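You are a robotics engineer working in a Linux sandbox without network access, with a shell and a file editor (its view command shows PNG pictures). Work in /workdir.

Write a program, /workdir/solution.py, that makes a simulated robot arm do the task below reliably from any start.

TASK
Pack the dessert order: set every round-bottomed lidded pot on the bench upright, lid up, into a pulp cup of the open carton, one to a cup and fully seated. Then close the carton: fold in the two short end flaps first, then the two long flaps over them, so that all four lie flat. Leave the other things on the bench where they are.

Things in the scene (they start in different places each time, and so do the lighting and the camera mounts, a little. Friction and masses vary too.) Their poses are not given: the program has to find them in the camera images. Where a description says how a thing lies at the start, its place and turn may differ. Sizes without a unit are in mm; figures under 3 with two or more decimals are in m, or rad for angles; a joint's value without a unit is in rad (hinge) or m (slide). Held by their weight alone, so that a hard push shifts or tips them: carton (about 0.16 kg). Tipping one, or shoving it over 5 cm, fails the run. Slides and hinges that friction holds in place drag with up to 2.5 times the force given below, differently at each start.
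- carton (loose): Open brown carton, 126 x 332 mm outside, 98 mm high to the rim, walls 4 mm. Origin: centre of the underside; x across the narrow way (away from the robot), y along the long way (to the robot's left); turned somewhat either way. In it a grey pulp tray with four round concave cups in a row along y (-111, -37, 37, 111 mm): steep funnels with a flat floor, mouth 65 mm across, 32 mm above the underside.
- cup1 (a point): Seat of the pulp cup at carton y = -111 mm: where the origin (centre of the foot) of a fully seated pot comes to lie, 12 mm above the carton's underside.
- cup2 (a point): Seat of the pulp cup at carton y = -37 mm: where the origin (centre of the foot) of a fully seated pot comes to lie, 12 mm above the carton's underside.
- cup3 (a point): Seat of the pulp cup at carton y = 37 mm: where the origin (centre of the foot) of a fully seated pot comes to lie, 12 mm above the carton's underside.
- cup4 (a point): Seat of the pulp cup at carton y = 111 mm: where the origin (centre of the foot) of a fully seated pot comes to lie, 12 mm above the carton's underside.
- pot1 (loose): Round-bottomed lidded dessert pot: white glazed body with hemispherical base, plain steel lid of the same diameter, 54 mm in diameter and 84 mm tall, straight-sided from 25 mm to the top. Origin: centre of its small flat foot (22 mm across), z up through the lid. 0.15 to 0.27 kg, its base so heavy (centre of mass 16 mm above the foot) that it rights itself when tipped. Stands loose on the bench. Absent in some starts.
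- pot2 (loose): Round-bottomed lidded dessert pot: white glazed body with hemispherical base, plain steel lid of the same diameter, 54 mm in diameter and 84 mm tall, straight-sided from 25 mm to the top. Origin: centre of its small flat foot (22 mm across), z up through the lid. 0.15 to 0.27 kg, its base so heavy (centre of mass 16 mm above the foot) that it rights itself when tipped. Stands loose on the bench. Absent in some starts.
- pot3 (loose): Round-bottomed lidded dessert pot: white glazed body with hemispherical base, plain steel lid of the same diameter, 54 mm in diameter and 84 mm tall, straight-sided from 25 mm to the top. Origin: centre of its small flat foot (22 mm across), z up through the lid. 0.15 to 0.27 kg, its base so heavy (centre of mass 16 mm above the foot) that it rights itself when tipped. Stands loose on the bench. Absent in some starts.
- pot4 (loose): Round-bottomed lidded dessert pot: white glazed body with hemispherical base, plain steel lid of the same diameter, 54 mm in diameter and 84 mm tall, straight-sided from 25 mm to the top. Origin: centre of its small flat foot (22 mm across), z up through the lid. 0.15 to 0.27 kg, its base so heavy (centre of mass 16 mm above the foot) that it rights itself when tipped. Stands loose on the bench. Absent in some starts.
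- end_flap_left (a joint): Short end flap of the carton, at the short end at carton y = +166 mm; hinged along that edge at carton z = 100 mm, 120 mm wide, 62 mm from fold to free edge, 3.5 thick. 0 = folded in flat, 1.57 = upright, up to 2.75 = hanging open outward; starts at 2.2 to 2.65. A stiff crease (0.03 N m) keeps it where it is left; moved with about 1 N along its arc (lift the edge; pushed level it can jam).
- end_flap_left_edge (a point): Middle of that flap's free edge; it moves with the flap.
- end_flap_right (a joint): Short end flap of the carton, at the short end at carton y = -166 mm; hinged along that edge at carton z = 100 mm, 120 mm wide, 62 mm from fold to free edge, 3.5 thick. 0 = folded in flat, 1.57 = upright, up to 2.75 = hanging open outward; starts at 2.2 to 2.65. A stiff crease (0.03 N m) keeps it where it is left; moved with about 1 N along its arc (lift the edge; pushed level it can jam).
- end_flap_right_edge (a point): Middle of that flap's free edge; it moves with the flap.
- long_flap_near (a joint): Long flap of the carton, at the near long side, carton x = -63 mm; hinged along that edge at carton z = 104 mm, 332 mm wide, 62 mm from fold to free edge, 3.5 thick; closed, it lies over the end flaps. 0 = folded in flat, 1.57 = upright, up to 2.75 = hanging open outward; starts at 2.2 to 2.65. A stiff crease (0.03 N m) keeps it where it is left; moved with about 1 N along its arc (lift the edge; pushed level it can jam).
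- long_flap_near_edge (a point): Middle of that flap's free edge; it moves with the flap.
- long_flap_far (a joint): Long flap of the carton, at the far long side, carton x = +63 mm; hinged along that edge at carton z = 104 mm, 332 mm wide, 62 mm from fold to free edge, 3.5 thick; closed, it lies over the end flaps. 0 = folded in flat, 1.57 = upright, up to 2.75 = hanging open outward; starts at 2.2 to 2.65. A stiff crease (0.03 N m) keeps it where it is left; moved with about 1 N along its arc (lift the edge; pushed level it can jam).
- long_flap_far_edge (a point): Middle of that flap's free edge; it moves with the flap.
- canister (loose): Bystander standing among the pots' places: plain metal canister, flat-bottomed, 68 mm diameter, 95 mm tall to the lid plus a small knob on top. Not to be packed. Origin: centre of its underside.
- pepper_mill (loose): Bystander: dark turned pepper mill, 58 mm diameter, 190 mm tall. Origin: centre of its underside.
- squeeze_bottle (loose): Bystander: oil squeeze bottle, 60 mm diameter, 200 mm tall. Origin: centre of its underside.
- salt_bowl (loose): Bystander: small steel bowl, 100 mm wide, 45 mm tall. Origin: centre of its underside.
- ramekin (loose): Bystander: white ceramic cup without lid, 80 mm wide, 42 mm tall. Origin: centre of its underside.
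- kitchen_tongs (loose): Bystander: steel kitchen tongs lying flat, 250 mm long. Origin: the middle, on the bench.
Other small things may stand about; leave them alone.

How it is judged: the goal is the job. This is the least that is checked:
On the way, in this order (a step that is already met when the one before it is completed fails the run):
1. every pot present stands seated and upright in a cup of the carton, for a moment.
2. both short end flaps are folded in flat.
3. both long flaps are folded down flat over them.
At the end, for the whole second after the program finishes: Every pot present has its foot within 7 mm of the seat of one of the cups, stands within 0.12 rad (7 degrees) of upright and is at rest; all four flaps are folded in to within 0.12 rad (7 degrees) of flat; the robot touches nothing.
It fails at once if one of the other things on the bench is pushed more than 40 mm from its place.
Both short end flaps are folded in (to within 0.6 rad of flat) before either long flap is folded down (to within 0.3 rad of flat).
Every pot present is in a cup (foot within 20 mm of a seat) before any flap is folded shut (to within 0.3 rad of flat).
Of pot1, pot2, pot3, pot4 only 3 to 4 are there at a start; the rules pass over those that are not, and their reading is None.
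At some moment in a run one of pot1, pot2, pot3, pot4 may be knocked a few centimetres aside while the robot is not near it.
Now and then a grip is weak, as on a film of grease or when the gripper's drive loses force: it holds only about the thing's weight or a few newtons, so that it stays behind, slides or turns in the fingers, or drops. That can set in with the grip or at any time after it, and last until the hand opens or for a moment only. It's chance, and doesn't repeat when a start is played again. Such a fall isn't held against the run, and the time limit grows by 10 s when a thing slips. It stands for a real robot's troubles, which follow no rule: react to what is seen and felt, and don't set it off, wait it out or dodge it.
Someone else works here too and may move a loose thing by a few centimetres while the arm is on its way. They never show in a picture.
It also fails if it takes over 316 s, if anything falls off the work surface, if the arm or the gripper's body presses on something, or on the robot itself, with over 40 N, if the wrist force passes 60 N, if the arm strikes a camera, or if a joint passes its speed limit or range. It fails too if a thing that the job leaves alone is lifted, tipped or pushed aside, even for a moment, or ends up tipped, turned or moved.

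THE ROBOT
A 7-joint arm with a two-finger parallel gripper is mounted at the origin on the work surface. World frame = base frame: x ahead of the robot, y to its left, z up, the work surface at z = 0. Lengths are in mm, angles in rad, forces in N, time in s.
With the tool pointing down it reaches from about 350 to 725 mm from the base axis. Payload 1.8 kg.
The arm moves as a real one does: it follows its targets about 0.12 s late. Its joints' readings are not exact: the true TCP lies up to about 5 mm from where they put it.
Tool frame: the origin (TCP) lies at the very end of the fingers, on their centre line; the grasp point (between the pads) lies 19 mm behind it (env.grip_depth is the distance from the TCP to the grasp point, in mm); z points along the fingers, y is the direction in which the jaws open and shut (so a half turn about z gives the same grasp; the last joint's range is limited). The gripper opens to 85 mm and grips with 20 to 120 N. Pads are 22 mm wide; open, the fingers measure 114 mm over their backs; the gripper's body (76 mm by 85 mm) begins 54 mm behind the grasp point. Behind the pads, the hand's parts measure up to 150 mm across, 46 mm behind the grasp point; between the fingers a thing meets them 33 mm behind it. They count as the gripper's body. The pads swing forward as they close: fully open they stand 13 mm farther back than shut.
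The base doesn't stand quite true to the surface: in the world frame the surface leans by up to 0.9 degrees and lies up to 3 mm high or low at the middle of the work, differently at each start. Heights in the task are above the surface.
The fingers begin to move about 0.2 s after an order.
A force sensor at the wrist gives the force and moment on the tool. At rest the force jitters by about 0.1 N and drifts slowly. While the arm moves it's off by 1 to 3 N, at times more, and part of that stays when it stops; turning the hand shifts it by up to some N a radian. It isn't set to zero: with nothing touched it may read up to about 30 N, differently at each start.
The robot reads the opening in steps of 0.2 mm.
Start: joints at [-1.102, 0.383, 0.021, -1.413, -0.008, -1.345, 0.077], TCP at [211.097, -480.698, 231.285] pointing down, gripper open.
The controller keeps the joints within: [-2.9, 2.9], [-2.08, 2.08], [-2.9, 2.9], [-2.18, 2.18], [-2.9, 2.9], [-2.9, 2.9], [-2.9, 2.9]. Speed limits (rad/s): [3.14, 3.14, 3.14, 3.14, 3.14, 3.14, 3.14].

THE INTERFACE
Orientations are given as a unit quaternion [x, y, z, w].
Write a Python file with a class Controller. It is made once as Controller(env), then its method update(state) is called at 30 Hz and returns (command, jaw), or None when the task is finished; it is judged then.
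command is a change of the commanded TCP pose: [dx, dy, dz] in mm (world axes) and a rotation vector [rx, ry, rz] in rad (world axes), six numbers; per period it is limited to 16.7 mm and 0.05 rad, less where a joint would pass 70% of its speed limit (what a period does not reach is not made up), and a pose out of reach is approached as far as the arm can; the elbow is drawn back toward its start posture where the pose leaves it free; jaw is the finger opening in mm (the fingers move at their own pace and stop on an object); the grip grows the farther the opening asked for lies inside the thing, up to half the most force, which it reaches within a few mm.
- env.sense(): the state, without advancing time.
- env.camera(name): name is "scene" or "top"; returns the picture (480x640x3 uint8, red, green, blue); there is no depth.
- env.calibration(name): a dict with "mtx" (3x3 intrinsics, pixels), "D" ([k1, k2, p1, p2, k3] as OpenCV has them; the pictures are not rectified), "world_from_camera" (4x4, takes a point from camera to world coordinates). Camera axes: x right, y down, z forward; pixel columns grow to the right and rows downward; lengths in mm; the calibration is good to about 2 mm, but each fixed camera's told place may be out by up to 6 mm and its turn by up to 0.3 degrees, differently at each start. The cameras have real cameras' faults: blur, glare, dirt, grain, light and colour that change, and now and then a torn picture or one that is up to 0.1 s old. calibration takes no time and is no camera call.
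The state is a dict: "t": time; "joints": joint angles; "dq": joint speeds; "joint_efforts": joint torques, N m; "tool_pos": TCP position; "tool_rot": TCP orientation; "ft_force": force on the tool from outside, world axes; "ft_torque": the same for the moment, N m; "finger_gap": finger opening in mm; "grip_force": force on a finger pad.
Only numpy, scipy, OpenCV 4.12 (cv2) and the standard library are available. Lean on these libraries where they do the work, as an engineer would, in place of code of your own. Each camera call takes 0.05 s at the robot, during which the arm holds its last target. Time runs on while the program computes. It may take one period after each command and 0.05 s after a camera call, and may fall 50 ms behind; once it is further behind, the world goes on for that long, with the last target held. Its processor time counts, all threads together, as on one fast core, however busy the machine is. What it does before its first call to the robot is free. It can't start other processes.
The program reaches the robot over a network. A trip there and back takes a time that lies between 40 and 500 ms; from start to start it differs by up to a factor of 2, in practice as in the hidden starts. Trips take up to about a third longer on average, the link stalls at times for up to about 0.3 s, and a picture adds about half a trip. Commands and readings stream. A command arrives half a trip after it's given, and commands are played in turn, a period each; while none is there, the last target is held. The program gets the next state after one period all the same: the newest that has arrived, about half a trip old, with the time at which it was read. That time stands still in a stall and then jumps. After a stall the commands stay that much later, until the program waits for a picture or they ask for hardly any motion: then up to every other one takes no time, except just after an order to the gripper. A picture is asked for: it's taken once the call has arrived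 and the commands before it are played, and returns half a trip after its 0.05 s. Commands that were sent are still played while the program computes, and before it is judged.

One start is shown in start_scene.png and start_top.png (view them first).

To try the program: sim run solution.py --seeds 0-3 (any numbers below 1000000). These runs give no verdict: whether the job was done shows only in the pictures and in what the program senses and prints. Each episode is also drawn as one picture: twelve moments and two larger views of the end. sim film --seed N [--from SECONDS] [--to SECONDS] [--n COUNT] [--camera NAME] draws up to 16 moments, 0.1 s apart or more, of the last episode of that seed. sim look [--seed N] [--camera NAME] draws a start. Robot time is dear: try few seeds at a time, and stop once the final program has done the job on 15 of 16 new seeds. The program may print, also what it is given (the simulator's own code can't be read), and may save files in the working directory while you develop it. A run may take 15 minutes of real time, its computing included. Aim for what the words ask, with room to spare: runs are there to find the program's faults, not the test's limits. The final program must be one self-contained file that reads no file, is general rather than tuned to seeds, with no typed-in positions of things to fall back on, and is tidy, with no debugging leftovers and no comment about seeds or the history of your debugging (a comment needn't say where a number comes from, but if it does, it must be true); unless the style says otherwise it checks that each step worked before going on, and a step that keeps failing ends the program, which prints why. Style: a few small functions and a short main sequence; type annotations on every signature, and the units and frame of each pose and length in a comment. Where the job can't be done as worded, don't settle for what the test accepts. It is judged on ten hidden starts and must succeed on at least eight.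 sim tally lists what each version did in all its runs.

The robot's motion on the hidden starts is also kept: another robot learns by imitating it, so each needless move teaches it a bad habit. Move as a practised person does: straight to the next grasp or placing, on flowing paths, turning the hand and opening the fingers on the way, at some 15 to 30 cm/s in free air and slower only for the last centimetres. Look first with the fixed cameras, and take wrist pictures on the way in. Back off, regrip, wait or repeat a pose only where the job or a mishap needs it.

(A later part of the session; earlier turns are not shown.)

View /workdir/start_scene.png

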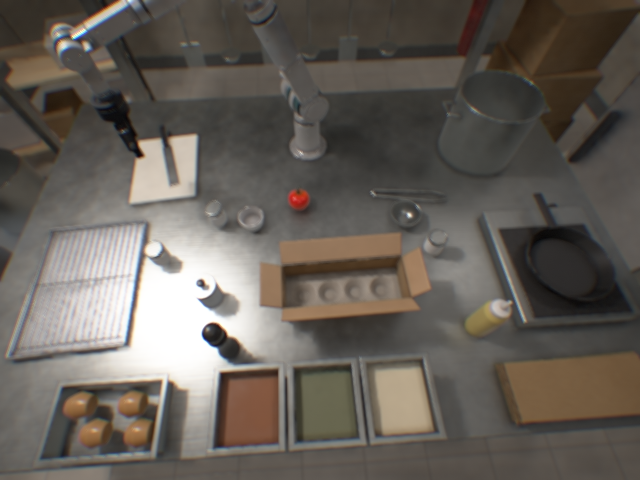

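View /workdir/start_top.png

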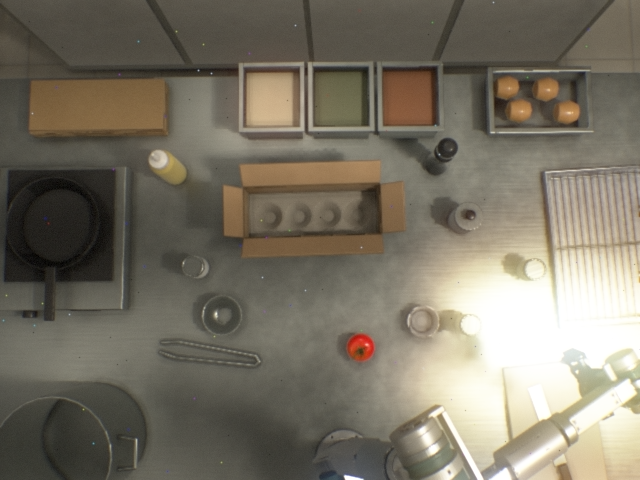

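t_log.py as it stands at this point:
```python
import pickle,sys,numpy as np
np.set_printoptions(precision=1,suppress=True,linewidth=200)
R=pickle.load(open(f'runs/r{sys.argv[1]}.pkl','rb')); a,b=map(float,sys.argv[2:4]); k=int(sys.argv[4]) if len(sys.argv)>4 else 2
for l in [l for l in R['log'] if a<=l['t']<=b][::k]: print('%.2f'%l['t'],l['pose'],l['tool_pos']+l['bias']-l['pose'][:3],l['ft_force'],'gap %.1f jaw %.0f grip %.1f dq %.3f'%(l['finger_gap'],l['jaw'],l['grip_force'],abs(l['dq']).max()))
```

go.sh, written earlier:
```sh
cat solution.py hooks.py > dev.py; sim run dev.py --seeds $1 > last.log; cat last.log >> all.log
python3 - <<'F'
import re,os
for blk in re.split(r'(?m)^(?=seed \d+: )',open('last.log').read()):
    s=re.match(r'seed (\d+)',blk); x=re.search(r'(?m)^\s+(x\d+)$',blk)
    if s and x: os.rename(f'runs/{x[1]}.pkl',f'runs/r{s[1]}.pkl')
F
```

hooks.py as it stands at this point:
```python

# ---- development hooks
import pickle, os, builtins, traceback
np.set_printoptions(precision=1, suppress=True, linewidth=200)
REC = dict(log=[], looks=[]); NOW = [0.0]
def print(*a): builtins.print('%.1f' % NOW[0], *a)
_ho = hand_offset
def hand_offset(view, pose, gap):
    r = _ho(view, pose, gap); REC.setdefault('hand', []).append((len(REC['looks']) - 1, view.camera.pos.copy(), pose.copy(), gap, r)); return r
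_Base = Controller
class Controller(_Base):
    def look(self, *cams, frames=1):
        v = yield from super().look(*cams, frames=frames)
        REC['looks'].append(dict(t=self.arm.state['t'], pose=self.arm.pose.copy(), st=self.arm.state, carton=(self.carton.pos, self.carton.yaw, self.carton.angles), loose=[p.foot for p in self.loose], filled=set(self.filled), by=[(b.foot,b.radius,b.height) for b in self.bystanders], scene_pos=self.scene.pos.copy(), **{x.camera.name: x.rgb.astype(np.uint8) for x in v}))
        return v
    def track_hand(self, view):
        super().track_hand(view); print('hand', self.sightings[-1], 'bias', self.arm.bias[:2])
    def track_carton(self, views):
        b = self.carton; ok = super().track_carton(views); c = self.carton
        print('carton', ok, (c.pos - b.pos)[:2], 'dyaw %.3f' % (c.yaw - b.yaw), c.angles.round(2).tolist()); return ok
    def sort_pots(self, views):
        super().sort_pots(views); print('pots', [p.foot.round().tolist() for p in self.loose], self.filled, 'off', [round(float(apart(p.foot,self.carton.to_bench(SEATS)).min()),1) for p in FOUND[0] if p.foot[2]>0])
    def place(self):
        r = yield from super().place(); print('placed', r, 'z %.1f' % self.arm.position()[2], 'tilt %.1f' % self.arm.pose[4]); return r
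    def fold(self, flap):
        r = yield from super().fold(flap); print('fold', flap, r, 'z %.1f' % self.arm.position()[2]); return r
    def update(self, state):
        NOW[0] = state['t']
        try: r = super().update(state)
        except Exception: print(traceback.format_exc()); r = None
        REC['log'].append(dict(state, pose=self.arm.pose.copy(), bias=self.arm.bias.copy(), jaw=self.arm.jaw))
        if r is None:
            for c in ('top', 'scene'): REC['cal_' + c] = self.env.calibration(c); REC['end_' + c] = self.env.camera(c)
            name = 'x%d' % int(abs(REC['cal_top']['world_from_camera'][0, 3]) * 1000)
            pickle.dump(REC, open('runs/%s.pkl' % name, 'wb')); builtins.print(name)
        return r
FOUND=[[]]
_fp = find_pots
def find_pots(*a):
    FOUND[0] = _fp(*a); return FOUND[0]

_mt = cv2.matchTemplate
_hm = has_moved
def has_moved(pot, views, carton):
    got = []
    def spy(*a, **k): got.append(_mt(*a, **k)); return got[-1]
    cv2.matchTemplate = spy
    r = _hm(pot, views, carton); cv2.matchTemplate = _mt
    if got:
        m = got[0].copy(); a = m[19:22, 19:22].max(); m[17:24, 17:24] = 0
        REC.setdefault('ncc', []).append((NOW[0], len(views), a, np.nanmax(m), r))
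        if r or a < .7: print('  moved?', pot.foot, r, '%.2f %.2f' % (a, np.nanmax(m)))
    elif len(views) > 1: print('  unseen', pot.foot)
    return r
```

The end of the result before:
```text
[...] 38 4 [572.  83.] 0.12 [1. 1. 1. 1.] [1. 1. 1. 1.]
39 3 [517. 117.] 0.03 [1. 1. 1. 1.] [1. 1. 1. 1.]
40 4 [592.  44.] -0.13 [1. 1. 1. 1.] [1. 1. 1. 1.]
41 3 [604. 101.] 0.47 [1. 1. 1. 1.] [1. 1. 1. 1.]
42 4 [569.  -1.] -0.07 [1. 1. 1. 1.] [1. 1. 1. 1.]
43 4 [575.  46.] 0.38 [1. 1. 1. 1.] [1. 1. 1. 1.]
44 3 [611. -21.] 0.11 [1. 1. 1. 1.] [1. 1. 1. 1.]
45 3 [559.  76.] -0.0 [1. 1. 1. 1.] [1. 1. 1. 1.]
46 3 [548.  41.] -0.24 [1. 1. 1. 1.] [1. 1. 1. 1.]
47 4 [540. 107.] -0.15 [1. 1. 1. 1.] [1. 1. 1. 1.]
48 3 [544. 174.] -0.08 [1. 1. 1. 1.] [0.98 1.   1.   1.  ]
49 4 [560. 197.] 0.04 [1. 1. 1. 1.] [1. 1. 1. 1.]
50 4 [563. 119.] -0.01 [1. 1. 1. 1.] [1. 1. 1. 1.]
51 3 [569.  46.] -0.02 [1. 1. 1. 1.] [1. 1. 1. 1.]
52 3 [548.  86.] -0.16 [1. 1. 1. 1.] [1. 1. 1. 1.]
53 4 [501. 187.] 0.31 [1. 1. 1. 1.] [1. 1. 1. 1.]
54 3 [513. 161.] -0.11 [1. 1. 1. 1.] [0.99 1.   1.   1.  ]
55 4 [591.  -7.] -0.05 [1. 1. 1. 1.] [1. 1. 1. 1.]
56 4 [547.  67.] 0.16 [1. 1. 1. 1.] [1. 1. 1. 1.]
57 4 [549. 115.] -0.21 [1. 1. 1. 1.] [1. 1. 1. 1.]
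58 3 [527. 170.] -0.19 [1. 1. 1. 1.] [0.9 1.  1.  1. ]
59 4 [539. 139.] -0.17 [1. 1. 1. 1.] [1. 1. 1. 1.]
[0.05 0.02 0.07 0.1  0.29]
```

```bash
cd /workdir && python3 - <<'F'
s=open('hooks.py').read()
s=s.replace("""        r = yield from super().place(); print(""","""        r = yield from super().place(); N[0] += 1; print(""")
s=s.replace("    def fold(self, flap):","""    def seat_pose(self, cup):
        p = super().seat_pose(cup)
        if N[0] < len(OFF): p[:3] += np.r_[OFF[N[0]], 0] @ self.carton.axes()
        return p
    def fold(self, flap):""")
s=s.replace("_Base = Controller","_Base = Controller\nN = [0]; OFF = [(0, 8), (6, 0), (0, 8), (-4, 7)]")
open('hooks.py','w').write(s)
F
bash go.sh 4; cat last.log
```

```text
seed 4: ran (74.25 s, 1.32 s of it while the program computed)
  peaks (forces smoothed over 0.04 s; joint_speed as a share of its limit): {'wrist_N': 14.97, 'joint_speed': 0.37}
  printed:
    0.0 hand [ 214.5 -477.6   -8.    -1.9] bias [-7.8 -1.8]
    0.0 pots [[340.0, -288.0, 0.0], [652.0, -244.0, 0.0], [478.0, -402.0, 0.0], [431.0, -472.0, 0.0]] set() off []
    2.5 hand [ 435.7 -472.8   -5.7   -2.6] bias [-6.3 -2.3]
    5.4 placed False z 86.1 tilt 0.0
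    5.4 Lost the pot; looking for it.
    6.8 carton True [-0.   0.3] dyaw -0.000 [2.35, 2.54, 2.25, 2.66]
    6.8 pots [[340.0, -288.0, 0.0], [652.0, -245.0, 0.0], [478.0, -402.0, 0.0]] set() off []
    6.8 carton True [0.1 0. ] dyaw -0.000 [2.35, 2.54, 2.25, 2.67]
    6.8 pots [[340.0, -288.0, 0.0], [652.0, -245.0, 0.0], [478.0, -402.0, 0.0], [428.0, -471.0, 0.0]] set() off []
    6.8 carton True [-0.1  0.1] dyaw 0.000 [2.35, 2.54, 2.25, 2.67]
    6.8 pots [[340.0, -288.0, 0.0], [652.0, -245.0, 0.0], [478.0, -402.0, 0.0], [428.0, -471.0, 0.0]] set() off []
    10.4 hand [ 433.9 -468.4   -7.    -3. ] bias [-6.8 -2.5]
    15.1 hand [542.3  -0.5  -4.    0.3] bias [-4.4 -0.2]
    15.1 carton True [-0.1 -0.5] dyaw -0.002 [2.36, 2.54, 2.24, 2.65]
    18.2 placed True z 63.1 tilt 0.0
    20.5 hand [ 483.6 -402.1   -7.2   -2.3] bias [-6.1 -2.3]
    25.2 hand [546.1  80.   -2.6  -0.1] bias [-3.6 -0. ]
    25.2 carton True [ 3.1 -7.2] dyaw 0.026 [2.37, 2.52, 2.24, 2.64]
    28.2 placed True z 63.7 tilt 0.0
    30.3 hand [ 656.7 -243.7   -5.1   -2.2] bias [-4.6 -2.2]
    34.9 hand [553.7 144.8  -1.1  -0.7] bias [-3.  -0.2]
    34.9 carton True [2.2 1.5] dyaw 0.002 [2.36, 2.53, 2.24, 2.63]
    38.2 placed True z 64.0 tilt 0.0
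    41.0 hand [ 343.7 -287.1   -3.7   -0.2] bias [-6. -1.]
    46.1 hand [567.5 211.7  -1.7  -0.2] bias [-2.1 -0. ]
    46.1 carton True [0.  0.2] dyaw -0.000 [2.36, 2.54, 2.26, 2.6]
    49.7 placed True z 60.6 tilt 0.0
    51.1 carton True [-0.6 -0. ] dyaw 0.006 [2.35, 2.54, 2.25, 2.66]
    51.1 pots [] {0, 1, 2, 3} off [2.2, 1.0, 1.3, 0.0]
    55.2 fold 0 True z 100.4
    60.3 fold 1 True z 101.6
    62.6 carton True [ 0.5 -0.4] dyaw -0.000 [-0.0, 0.0, 2.27, 2.65]
    66.5 fold 2 True z 105.4
    71.2 fold 3 True z 104.7
    72.1 carton True [-1.5  0.4] dyaw 0.002 [-0.0, 0.0, -0.0, -0.0]
    72.1 Packed 4 pots and closed the carton.
    x379559
seed 4 drawn, picture: /workdir/pics/film_68_4.png
1 run
```

```bash
cd /workdir && python3 t_log.py 4 3.6 5.6 3; echo;  python3 t_log.py 4 16.2 18.3 2; echo;  python3 t_log.py 4 26.6 28.3 2; echo; python3 t_log.py 4 36.5 38.3 2;echo; python3 t_log.py 4 48 49.8 2
```

View /workdir/pics/film_68_4.png

```text
3.60 [ 431.  -472.    97.9   -1.7    0. ] [-1.2 -1.6 40.2] [-6.5  1.7 -1.6] gap 82.1 jaw 82 grip 0.0 dq 0.363
3.70 [ 431.  -472.    86.5   -1.7    0. ] [-0.7 -1.1 35.7] [-7.5  0.2 -1.8] gap 82.1 jaw 82 grip 0.0 dq 0.344
3.79 [ 431.  -472.    77.    -1.7    0. ] [-0.4 -0.7 31.3] [-6.7  0.7 -1.9] gap 82.1 jaw 82 grip 0.0 dq 0.306
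3.90 [ 431.  -472.    68.1   -1.7    0. ] [-0.4 -0.7 26. ] [-8.5 -0.6 -3.6] gap 82.1 jaw 82 grip 0.0 dq 0.257
3.97 [ 431.  -472.    60.2   -1.7    0. ] [-0.3 -0.6 26.2] [-7.6 -1.3 -3.3] gap 82.1 jaw 82 grip 0.0 dq 0.223
3.97 [ 431.  -472.    55.5   -1.7    0. ] [-0.3 -0.6 30.9] [-7.6 -1.3 -3.3] gap 82.1 jaw 53 grip 0.0 dq 0.223
4.20 [ 431.  -472.    54.1   -1.7    0. ] [-0.3 -0.1 14.8] [-7.2 -0.4 -2.6] gap 82.1 jaw 53 grip 0.0 dq 0.040
4.29 [ 431.  -472.    54.    -1.7    0. ] [-0.2 -0.7 14.4] [-7.2 -0.2 -2.5] gap 82.1 jaw 53 grip 0.0 dq 0.055
4.40 [ 431.  -472.    54.    -1.7    0. ] [-0.1 -0.7  9.2] [-7.6 -0.4 -2. ] gap 82.1 jaw 53 grip 0.0 dq 0.118
4.50 [ 431.  -472.    54.    -1.7    0. ] [-0.4 -0.2  3.3] [-7.2 -0.  -2.7] gap 82.1 jaw 53 grip 0.0 dq 0.080
4.60 [ 431.  -472.    54.    -1.7    0. ] [-0.8 -0.6  0.8] [-7.4 -0.  -2.6] gap 73.0 jaw 53 grip 0.0 dq 0.029
4.70 [ 431.  -472.    54.    -1.7    0. ] [-0.7 -0.6  0.2] [-7.1 -0.2 -2.2] gap 58.9 jaw 53 grip 0.0 dq 0.036
4.80 [ 431.  -472.    56.9   -1.7    0. ] [-0.4 -1.1 -2.4] [-7.1 -0.8  0.2] gap 53.3 jaw 53 grip 29.1 dq 0.038
4.90 [ 431.  -472.    68.9   -1.7    0. ] [ -0.3  -1.  -14.5] [-7.1 -0.3  0.8] gap 53.3 jaw 53 grip 29.3 dq 0.014
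5.01 [ 431.  -472.    91.7   -1.7    0. ] [ -0.5  -0.9 -37.5] [-7.7  0.1  0.7] gap 53.3 jaw 53 grip 29.3 dq 0.015
5.10 [ 431.  -472.   119.3   -1.7    0. ] [ -0.5  -0.1 -65.8] [-7.6  0.4 -2. ] gap 53.8 jaw 53 grip 7.3 dq 0.016
5.20 [ 431.3 -470.4  146.    -1.7    0. ] [ -0.8  -1.5 -92.4] [-7.4 -0.3 -2.2] gap 53.8 jaw 53 grip 6.4 dq 0.019
5.31 [ 433.2 -461.4  166.1   -1.7    0. ] [  -3.7   -7.  -106.8] [-7.5  0.9 -4.1] gap 53.8 jaw 53 grip 5.2 dq 0.396
5.41 [ 437.4 -441.7  177.    -1.7    0. ] [ -8.  -27.4 -97.1] [-7.7 -0.2 -4.4] gap 53.4 jaw 53 grip 3.4 dq 0.492
5.51 [ 434.5 -441.7  177.3   -1.7    0. ] [ -5.3 -28.7 -71.1] [-7.1  0.7 -3.1] gap 52.6 jaw 66 grip 0.0 dq 0.578
5.60 [ 422.6 -441.7  179.    -1.7    0. ] [  7.2 -28.7 -47.9] [-6.   0.2 -1.7] gap 52.6 jaw 66 grip 0.0 dq 0.487

16.22 [535.6  -3.4  93.1  -1.7   0. ] [ 1.2 -0.8 38.2] [-7.8  0.1 -3.2] gap 53.3 jaw 53 grip 29.3 dq 0.274
16.28 [535.6  -3.4  87.   -1.7   0. ] [ 2.4 -1.5 37. ] [-7.7 -0.2 -3.7] gap 53.3 jaw 53 grip 29.3 dq 0.348
16.36 [535.6  -3.4  81.6  -1.7   0. ] [ 1.9 -0.6 32.1] [-7.4  0.4 -5.2] gap 53.3 jaw 53 grip 29.3 dq 0.262
16.42 [535.6  -3.4  77.2  -1.7   0. ] [ 0.9 -0.4 29.2] [-7.5  0.5 -4.1] gap 53.3 jaw 53 grip 29.3 dq 0.228
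16.49 [535.6  -3.4  74.5  -1.7   0. ] [ 0.7 -0.2 23.5] [-8.2 -1.  -3.7] gap 53.3 jaw 53 grip 29.3 dq 0.249
16.56 [535.6  -3.4  73.3  -1.7   0. ] [ 0.7 -0.4 18.3] [-7.6 -2.1 -4.4] gap 53.3 jaw 53 grip 29.3 dq 0.220
16.62 [535.6  -3.4  73.   -1.7   0. ] [ 0.7 -0.3 12.6] [-5.4 -1.7 -4.2] gap 53.3 jaw 53 grip 29.3 dq 0.194
16.68 [535.6  -3.4  73.   -1.7   0. ] [ 0.6 -0.2  8.1] [-6.6 -1.1 -4.3] gap 53.3 jaw 53 grip 29.3 dq 0.160
16.75 [535.6  -3.4  73.   -1.7   0. ] [ 0.5 -0.2  4.1] [-7.1 -0.2 -4.7] gap 53.3 jaw 53 grip 29.3 dq 0.108
16.82 [535.6  -3.4  71.6  -1.7   0. ] [ 0.4 -0.1  2.8] [-7.8 -0.  -3.7] gap 53.3 jaw 53 grip 29.3 dq 0.055
16.88 [535.6  -3.4  70.2  -1.7   0. ] [0.3 0.5 3.5] [-8.4  0.8 -2.4] gap 53.3 jaw 53 grip 29.4 dq 0.030
16.95 [535.6  -3.4  69.4  -1.7   0. ] [0.5 0.7 4. ] [-7.9  0.2 -2.9] gap 53.3 jaw 53 grip 29.4 dq 0.040
17.02 [535.6  -3.4  69.1  -1.7   0. ] [0.7 1.3 4. ] [-7.  -0.2 -3.7] gap 53.3 jaw 53 grip 29.4 dq 0.032
17.07 [535.6  -3.4  68.7  -1.7   0. ] [0.8 1.8 4. ] [-7.9  0.2 -2.3] gap 53.3 jaw 53 grip 29.4 dq 0.026
17.15 [535.6  -3.4  67.4  -1.7   0. ] [0.7 2.6 4. ] [-8.   0.7 -2.5] gap 53.3 jaw 53 grip 29.4 dq 0.065
17.22 [535.6  -3.4  66.1  -1.7   0. ] [0.5 2.4 4. ] [-7.9  0.5 -2.3] gap 53.3 jaw 53 grip 29.4 dq 0.035
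17.27 [535.6  -3.4  65.5  -1.7   0. ] [0.6 1.8 4. ] [-7.7  0.2 -2.5] gap 53.3 jaw 53 grip 29.4 dq 0.024
17.35 [535.6  -3.4  65.1  -1.7   0. ] [0.8 1.3 4. ] [-7.6  1.  -1.7] gap 53.3 jaw 53 grip 29.4 dq 0.022
17.41 [535.6  -3.4  64.6  -1.7   0. ] [1.  1.1 4. ] [-7.5  0.6 -1.7] gap 53.3 jaw 53 grip 29.4 dq 0.036
17.49 [535.6  -3.4  63.2  -1.7   0. ] [0.7 0.7 3.8] [-7.2  0.9 -2.3] gap 53.3 jaw 53 grip 29.4 dq 0.032
17.56 [535.6  -3.4  62.   -1.7   0. ] [0.6 0.3 4. ] [-7.5  1.4 -2. ] gap 53.3 jaw 53 grip 29.4 dq 0.024
17.61 [535.6  -3.4  61.6  -1.7   0. ] [0.6 0.2 4. ] [-7.4  0.9 -1.9] gap 53.3 jaw 53 grip 29.4 dq 0.019
17.69 [535.6  -3.4  61.   -1.7   0. ] [0.7 0.2 4. ] [-7.3  1.3 -1.5] gap 53.3 jaw 53 grip 29.4 dq 0.027
17.75 [535.6  -3.4  65.   -1.7   0. ] [ 0.8  0.2 -0.5] [-7.9  1.5  2.2] gap 53.3 jaw 66 grip 29.8 dq 0.020
17.82 [535.6  -3.4  65.   -1.7   0. ] [ 0.8  0.2 -0.6] [-9.9  1.9  7. ] gap 53.3 jaw 66 grip 30.3 dq 0.022
17.88 [535.6  -3.4  65.   -1.7   0. ] [ 0.8  0.3 -0.6] [-11.    2.4  10.1] gap 53.3 jaw 66 grip 30.6 dq 0.021
17.95 [535.6  -3.4  65.   -1.7   0. ] [ 0.8  0.3 -0.7] [-11.6   2.5  12.6] gap 53.3 jaw 66 grip 30.8 dq 0.020
18.02 [535.6  -3.4  65.   -1.7   0. ] [ 0.8  0.3 -0.7] [-11.3   2.6  12.1] gap 53.3 jaw 66 grip 30.8 dq 0.014
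18.07 [535.6  -3.4  65.   -1.7   0. ] [ 0.8  0.2 -0.7] [-9.7  2.4 10.8] gap 53.3 jaw 66 grip 30.7 dq 0.010
18.16 [535.6  -3.4  65.   -1.7   0. ] [ 0.4 -0.5 -1.6] [-6.6  0.7 -2.4] gap 56.8 jaw 66 grip 0.0 dq 0.117
18.22 [535.6  -3.4  66.2  -1.7   0. ] [ 0.3 -2.  -2.4] [-7.4  0.1 -1.8] gap 64.8 jaw 66 grip 0.0 dq 0.050
18.28 [535.6  -3.4  70.6  -1.7   0. ] [ 0.5 -3.8 -7.2] [-7.4 -0.6 -4.5] gap 65.9 jaw 66 grip 0.0 dq 0.284

26.62 [544.8  71.4  73.8  -1.7   0. ] [ 1.2 -1.2 20.9] [-6.8 -0.1 -4.1] gap 53.3 jaw 53 grip 28.9 dq 0.228
26.67 [544.8  71.4  73.1  -1.7   0. ] [ 1.1 -1.  17.6] [-6.6  0.5 -5.3] gap 53.3 jaw 53 grip 28.9 dq 0.212
26.75 [544.8  71.4  73.   -1.7   0. ] [ 1.  -0.4 10.6] [-6.1 -0.3 -5.2] gap 53.3 jaw 53 grip 28.9 dq 0.177
26.82 [544.8  71.4  73.   -1.7   0. ] [0.8 0.1 5.9] [-7.  -0.4 -5.3] gap 53.3 jaw 53 grip 28.9 dq 0.130
26.88 [544.8  71.4  72.3  -1.7   0. ] [0.7 0.3 3.5] [-7.9  0.3 -4.2] gap 53.3 jaw 53 grip 28.9 dq 0.081
26.94 [544.8  71.4  70.9  -1.7   0. ] [0.7 0.3 3.4] [-7.5 -0.1 -4.9] gap 53.3 jaw 53 grip 28.9 dq 0.043
27.02 [544.8  71.4  69.5  -1.7   0. ] [0.8 0.4 4. ] [-7.6 -0.2 -4.6] gap 53.3 jaw 53 grip 28.9 dq 0.024
27.09 [544.8  71.4  69.4  -1.7   0. ] [0.9 0.5 4. ] [-7.5 -0.2 -4.4] gap 53.3 jaw 53 grip 28.9 dq 0.023
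27.15 [544.8  71.4  69.1  -1.7   0. ] [1.  0.6 4. ] [-7.8  0.4 -4.3] gap 53.3 jaw 53 grip 28.9 dq 0.028
27.23 [544.8  71.4  68.1  -1.7   0. ] [1.  0.5 3.8] [-7.5 -0.  -4.3] gap 53.3 jaw 53 grip 28.9 dq 0.032
27.29 [544.8  71.4  66.8  -1.7   0. ] [0.8 0.1 4. ] [-7.9 -0.2 -3.9] gap 53.3 jaw 53 grip 29.0 dq 0.028
27.35 [544.8  71.4  66.1  -1.7   0. ] [ 0.7 -0.4  4. ] [-7.5 -0.4 -3. ] gap 53.3 jaw 53 grip 29.0 dq 0.035
27.40 [544.8  71.4  65.8  -1.7   0. ] [ 0.7 -0.9  4. ] [-8.  -0.6 -3.5] gap 53.3 jaw 53 grip 29.0 dq 0.017
27.48 [544.8  71.4  65.4  -1.7   0. ] [ 0.8 -1.2  4. ] [-8.7 -1.4 -1.6] gap 53.3 jaw 53 grip 29.1 dq 0.062
27.56 [544.8  71.4  64.4  -1.7   0. ] [ 0.9 -2.2  4. ] [-9.5 -2.  -0.2] gap 53.3 jaw 53 grip 29.2 dq 0.039
27.62 [544.8  71.4  63.6  -1.7   0. ] [ 1.1 -2.7  4. ] [-9.5 -2.4 -0.6] gap 53.3 jaw 53 grip 29.2 dq 0.046
27.68 [544.8  71.4  62.9  -1.7   0. ] [ 1.  -3.2  4. ] [-9.3 -2.2 -0.1] gap 53.3 jaw 53 grip 29.2 dq 0.032
27.76 [544.8  71.4  62.4  -1.7   0. ] [ 1.  -3.5  4. ] [-9.6 -2.   0.2] gap 53.3 jaw 53 grip 29.2 dq 0.033
27.80 [544.8  71.4  66.7  -1.7   0. ] [ 1.  -3.6 -0.7] [-9.6 -1.6  0.8] gap 53.3 jaw 66 grip 29.3 dq 0.030
27.89 [544.8  71.4  66.7  -1.7   0. ] [ 1.  -4.  -1.7] [-10.   -1.9   4.1] gap 53.3 jaw 66 grip 29.7 dq 0.054
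27.96 [544.8  71.4  66.7  -1.7   0. ] [ 1.1 -4.  -1.7] [-11.5  -2.2   6.5] gap 53.3 jaw 66 grip 29.9 dq 0.021
28.02 [544.8  71.4  66.7  -1.7   0. ] [ 1.  -3.9 -1.8] [-11.9  -2.3   6.7] gap 53.3 jaw 66 grip 29.9 dq 0.027
28.09 [544.8  71.4  66.7  -1.7   0. ] [ 1.  -3.9 -1.7] [-10.2  -1.8   4.9] gap 53.3 jaw 66 grip 29.8 dq 0.015
28.15 [544.8  71.4  66.7  -1.7   0. ] [ 1.  -3.9 -1.7] [-9.1 -1.5  3.6] gap 53.3 jaw 66 grip 29.7 dq 0.014
28.22 [544.8  71.4  67.1  -1.7   0. ] [-0.5  2.1 -3.4] [-8.3  1.5 -3.3] gap 61.4 jaw 66 grip 0.0 dq 0.214
28.27 [544.8  71.4  69.5  -1.7   0. ] [ 0.5  8.1 -5.9] [-4.4 -0.4 -3.8] gap 65.9 jaw 66 grip 0.0 dq 0.175

36.53 [551.  145.8  74.4  -1.7   0. ] [ 0.1  1.4 18. ] [-8.  -0.  -3.8] gap 53.3 jaw 53 grip 28.0 dq 0.209
36.59 [551.  145.8  73.3  -1.7   0. ] [ 0.1  1.2 13.7] [-8.2 -0.2 -3.9] gap 53.3 jaw 53 grip 28.0 dq 0.186
36.67 [551.  145.8  73.   -1.7   0. ] [-0.   1.2  7.9] [-7.9 -0.2 -3.7] gap 53.3 jaw 53 grip 28.0 dq 0.144
36.73 [551.  145.8  73.   -1.7   0. ] [-0.1  1.1  4. ] [-6.7 -0.7 -4.6] gap 53.3 jaw 53 grip 28.0 dq 0.097
36.81 [551.  145.8  71.6  -1.7   0. ] [-0.1  1.   3. ] [-7.7 -0.1 -4. ] gap 53.3 jaw 53 grip 28.0 dq 0.046
36.87 [551.  145.8  70.2  -1.7   0. ] [-0.   1.   3.6] [-7.5 -0.1 -3.7] gap 53.3 jaw 53 grip 27.9 dq 0.015
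36.92 [551.  145.8  69.5  -1.7   0. ] [0.2 0.7 4. ] [-7.4 -0.3 -3.8] gap 53.3 jaw 53 grip 27.9 dq 0.017
37.00 [551.  145.8  68.9  -1.7   0. ] [0.5 0.2 4. ] [-7.3 -0.8 -3.4] gap 53.3 jaw 53 grip 28.0 dq 0.032
37.08 [551.  145.8  67.7  -1.7   0. ] [ 0.8 -0.8  4. ] [-6.7 -0.4 -3.2] gap 53.3 jaw 53 grip 28.0 dq 0.036
37.13 [551.  145.8  66.7  -1.7   0. ] [ 0.9 -1.9  4. ] [-7.7 -1.3 -3.3] gap 53.3 jaw 53 grip 28.0 dq 0.054
37.20 [551.  145.8  65.7  -1.7   0. ] [ 1.  -2.7  4. ] [-7.3 -0.8 -2.9] gap 53.3 jaw 53 grip 28.1 dq 0.041
37.26 [551.  145.8  65.4  -1.7   0. ] [ 1.2 -2.8  4. ] [-8.5 -1.5 -0.7] gap 53.3 jaw 53 grip 28.2 dq 0.037
37.27 [551.  145.8  65.3  -1.7   0. ] [ 1.2 -2.8  4. ] [-8.6 -1.6 -0.7] gap 53.3 jaw 53 grip 28.2 dq 0.050
37.27 [551.  145.8  65.3  -1.7   0. ] [ 1.2 -2.8  4. ] [-8.6 -1.6 -0.7] gap 53.3 jaw 53 grip 28.2 dq 0.050
37.27 [551.  145.8  65.3  -1.7   0. ] [ 1.2 -2.8  4. ] [-8.6 -1.6 -0.7] gap 53.3 jaw 53 grip 28.2 dq 0.050
37.53 [551.  145.8  63.9  -1.7   0. ] [ 1.6 -5.4  2.8] [-7.5 -1.9 -1. ] gap 53.3 jaw 53 grip 28.3 dq 0.027
37.60 [551.  145.8  62.6  -1.7   0. ] [ 1.6 -5.4  4. ] [-7.9 -1.9 -0.4] gap 53.3 jaw 53 grip 28.3 dq 0.019
37.67 [551.  145.8  62.6  -1.7   0. ] [ 1.6 -5.2  4. ] [-8.  -2.6  0.6] gap 53.3 jaw 53 grip 28.3 dq 0.028
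37.73 [551.  145.8  67.1  -1.7   0. ] [ 1.6 -5.1 -0.5] [-7.9 -3.1  1.8] gap 53.3 jaw 66 grip 28.4 dq 0.012
37.80 [551.  145.8  67.1  -1.7   0. ] [ 1.6 -4.9 -0.4] [-8.1 -3.9  2.4] gap 53.3 jaw 66 grip 28.5 dq 0.009
37.87 [551.  145.8  67.1  -1.7   0. ] [ 1.7 -4.8 -0.5] [-8.8 -4.7  4. ] gap 53.3 jaw 66 grip 28.6 dq 0.003
37.94 [551.  145.8  67.1  -1.7   0. ] [ 1.7 -5.  -0.7] [-10.2  -5.1   8.9] gap 53.3 jaw 66 grip 29.2 dq 0.004
38.01 [551.  145.8  67.1  -1.7   0. ] [ 1.7 -5.  -0.7] [-10.8  -5.2  10.6] gap 53.3 jaw 66 grip 29.3 dq 0.006
38.06 [551.  145.8  67.1  -1.7   0. ] [ 1.7 -5.  -0.8] [-10.2  -5.3  10.2] gap 53.3 jaw 66 grip 29.3 dq 0.007
38.13 [551.  145.8  67.1  -1.7   0. ] [ 1.6 -5.1 -0.7] [-8.6 -5.   9. ] gap 53.3 jaw 66 grip 29.1 dq 0.033
38.20 [551.  145.8  67.1  -1.7   0. ] [-0.6  2.6 -3. ] [-6.9 -1.8 -4.1] gap 59.0 jaw 66 grip 0.2 dq 0.842
38.27 [551.  145.8  68.3  -1.7   0. ] [-3.5 13.4 -4.3] [-7.7  1.3 -2.3] gap 65.8 jaw 66 grip 0.1 dq 0.388

48.02 [562.3 212.2  69.5  -1.7   0. ] [0.  1.5 4. ] [-7.2 -0.1 -4. ] gap 53.3 jaw 53 grip 30.3 dq 0.024
48.09 [562.3 212.2  69.4  -1.7   0. ] [0.1 1.5 4. ] [-7.2 -0.1 -4.1] gap 53.3 jaw 53 grip 30.3 dq 0.025
48.16 [562.3 212.2  69.1  -1.7   0. ] [0.  1.6 4. ] [-7.5 -0.2 -4.1] gap 53.3 jaw 53 grip 30.3 dq 0.022
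48.23 [562.3 212.2  68.5  -1.7   0. ] [0.3 1.7 4. ] [-7.2  0.1 -3.6] gap 53.3 jaw 53 grip 30.3 dq 0.048
48.29 [562.3 212.2  67.3  -1.7   0. ] [0.2 1.7 4. ] [-7.8 -0.5 -4.5] gap 53.3 jaw 53 grip 30.3 dq 0.036
48.37 [562.3 212.2  66.   -1.7   0. ] [-0.2  1.8  4. ] [-7.1 -0.2 -4.4] gap 53.3 jaw 53 grip 30.3 dq 0.021
48.42 [562.3 212.2  65.6  -1.7   0. ] [-0.1  1.8  4. ] [-7.  -0.  -4.1] gap 53.3 jaw 53 grip 30.3 dq 0.021
48.48 [562.3 212.2  65.4  -1.7   0. ] [-0.   1.8  4. ] [-6.7 -0.  -4.2] gap 53.3 jaw 53 grip 30.3 dq 0.023
48.56 [562.3 212.2  64.8  -1.7   0. ] [0.2 1.8 4. ] [-6.9 -0.4 -4.1] gap 53.3 jaw 53 grip 30.3 dq 0.027
48.62 [562.3 212.2  63.6  -1.7   0. ] [0.  1.8 4. ] [-7.7  0.1 -4.6] gap 53.3 jaw 53 grip 30.3 dq 0.034
48.68 [562.3 212.2  62.6  -1.7   0. ] [-0.2  1.8  4. ] [-7.3 -0.1 -4.4] gap 53.3 jaw 53 grip 30.3 dq 0.023
48.76 [562.3 212.2  61.9  -1.7   0. ] [-0.2  1.8  4. ] [-7.2 -0.4 -4.4] gap 53.3 jaw 53 grip 30.3 dq 0.019
48.83 [562.3 212.2  61.6  -1.7   0. ] [-0.   1.7  4. ] [-7.3 -0.2 -4. ] gap 53.3 jaw 53 grip 30.3 dq 0.019
48.89 [562.3 212.2  61.   -1.7   0. ] [0.1 1.8 4. ] [-7.  -0.2 -3.9] gap 53.3 jaw 53 grip 30.3 dq 0.028
48.96 [562.3 212.2  60.   -1.7   0. ] [-0.   1.7  3.9] [-6.8 -0.5 -4. ] gap 53.3 jaw 53 grip 30.3 dq 0.030
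49.03 [562.3 212.2  58.8  -1.7   0. ] [-0.1  1.8  4. ] [-7.  -0.3 -4.1] gap 53.3 jaw 53 grip 30.3 dq 0.024
49.09 [562.3 212.2  58.3  -1.7   0. ] [-0.3  2.1  4. ] [-7.3  0.2 -4. ] gap 53.3 jaw 53 grip 30.3 dq 0.019
49.16 [562.3 212.2  58.1  -1.7   0. ] [-0.4  2.3  4. ] [-8.4 -0.1 -2.3] gap 53.3 jaw 53 grip 30.5 dq 0.033
49.23 [562.3 212.2  62.5  -1.7   0. ] [-0.4  2.5 -0.5] [-9.1 -0.6  1.2] gap 53.3 jaw 66 grip 30.9 dq 0.043
49.30 [562.3 212.2  62.5  -1.7   0. ] [-0.2  2.5 -0.5] [-10.5  -0.4   6. ] gap 53.3 jaw 66 grip 31.4 dq 0.016
49.36 [562.3 212.2  62.5  -1.7   0. ] [-0.3  2.5 -0.6] [-11.3  -0.6   8.5] gap 53.3 jaw 66 grip 31.6 dq 0.018
49.42 [562.3 212.2  62.5  -1.7   0. ] [-0.3  2.6 -0.6] [-11.9  -0.7  10.1] gap 53.3 jaw 66 grip 31.8 dq 0.014
49.49 [562.3 212.2  62.5  -1.7   0. ] [-0.3  2.5 -0.6] [-11.8  -0.6  10. ] gap 53.3 jaw 66 grip 31.8 dq 0.010
49.55 [562.3 212.2  62.5  -1.7   0. ] [-0.3  2.4 -0.6] [-10.1  -0.3   8.7] gap 53.3 jaw 66 grip 31.7 dq 0.010
49.62 [562.3 212.2  62.5  -1.7   0. ] [-0.4  2.3 -0.6] [-8.8  0.3  7.4] gap 53.3 jaw 66 grip 31.5 dq 0.010
49.69 [562.3 212.2  62.9  -1.7   0. ] [-0.9  1.9 -2.3] [-7.1 -0.5 -4. ] gap 61.4 jaw 66 grip 0.0 dq 0.070
49.76 [562.3 212.2  65.4  -1.7   0. ] [ 0.3  0.6 -4.1] [-6.4 -0.4 -1.6] gap 65.9 jaw 66 grip 0.0 dq 0.084
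```

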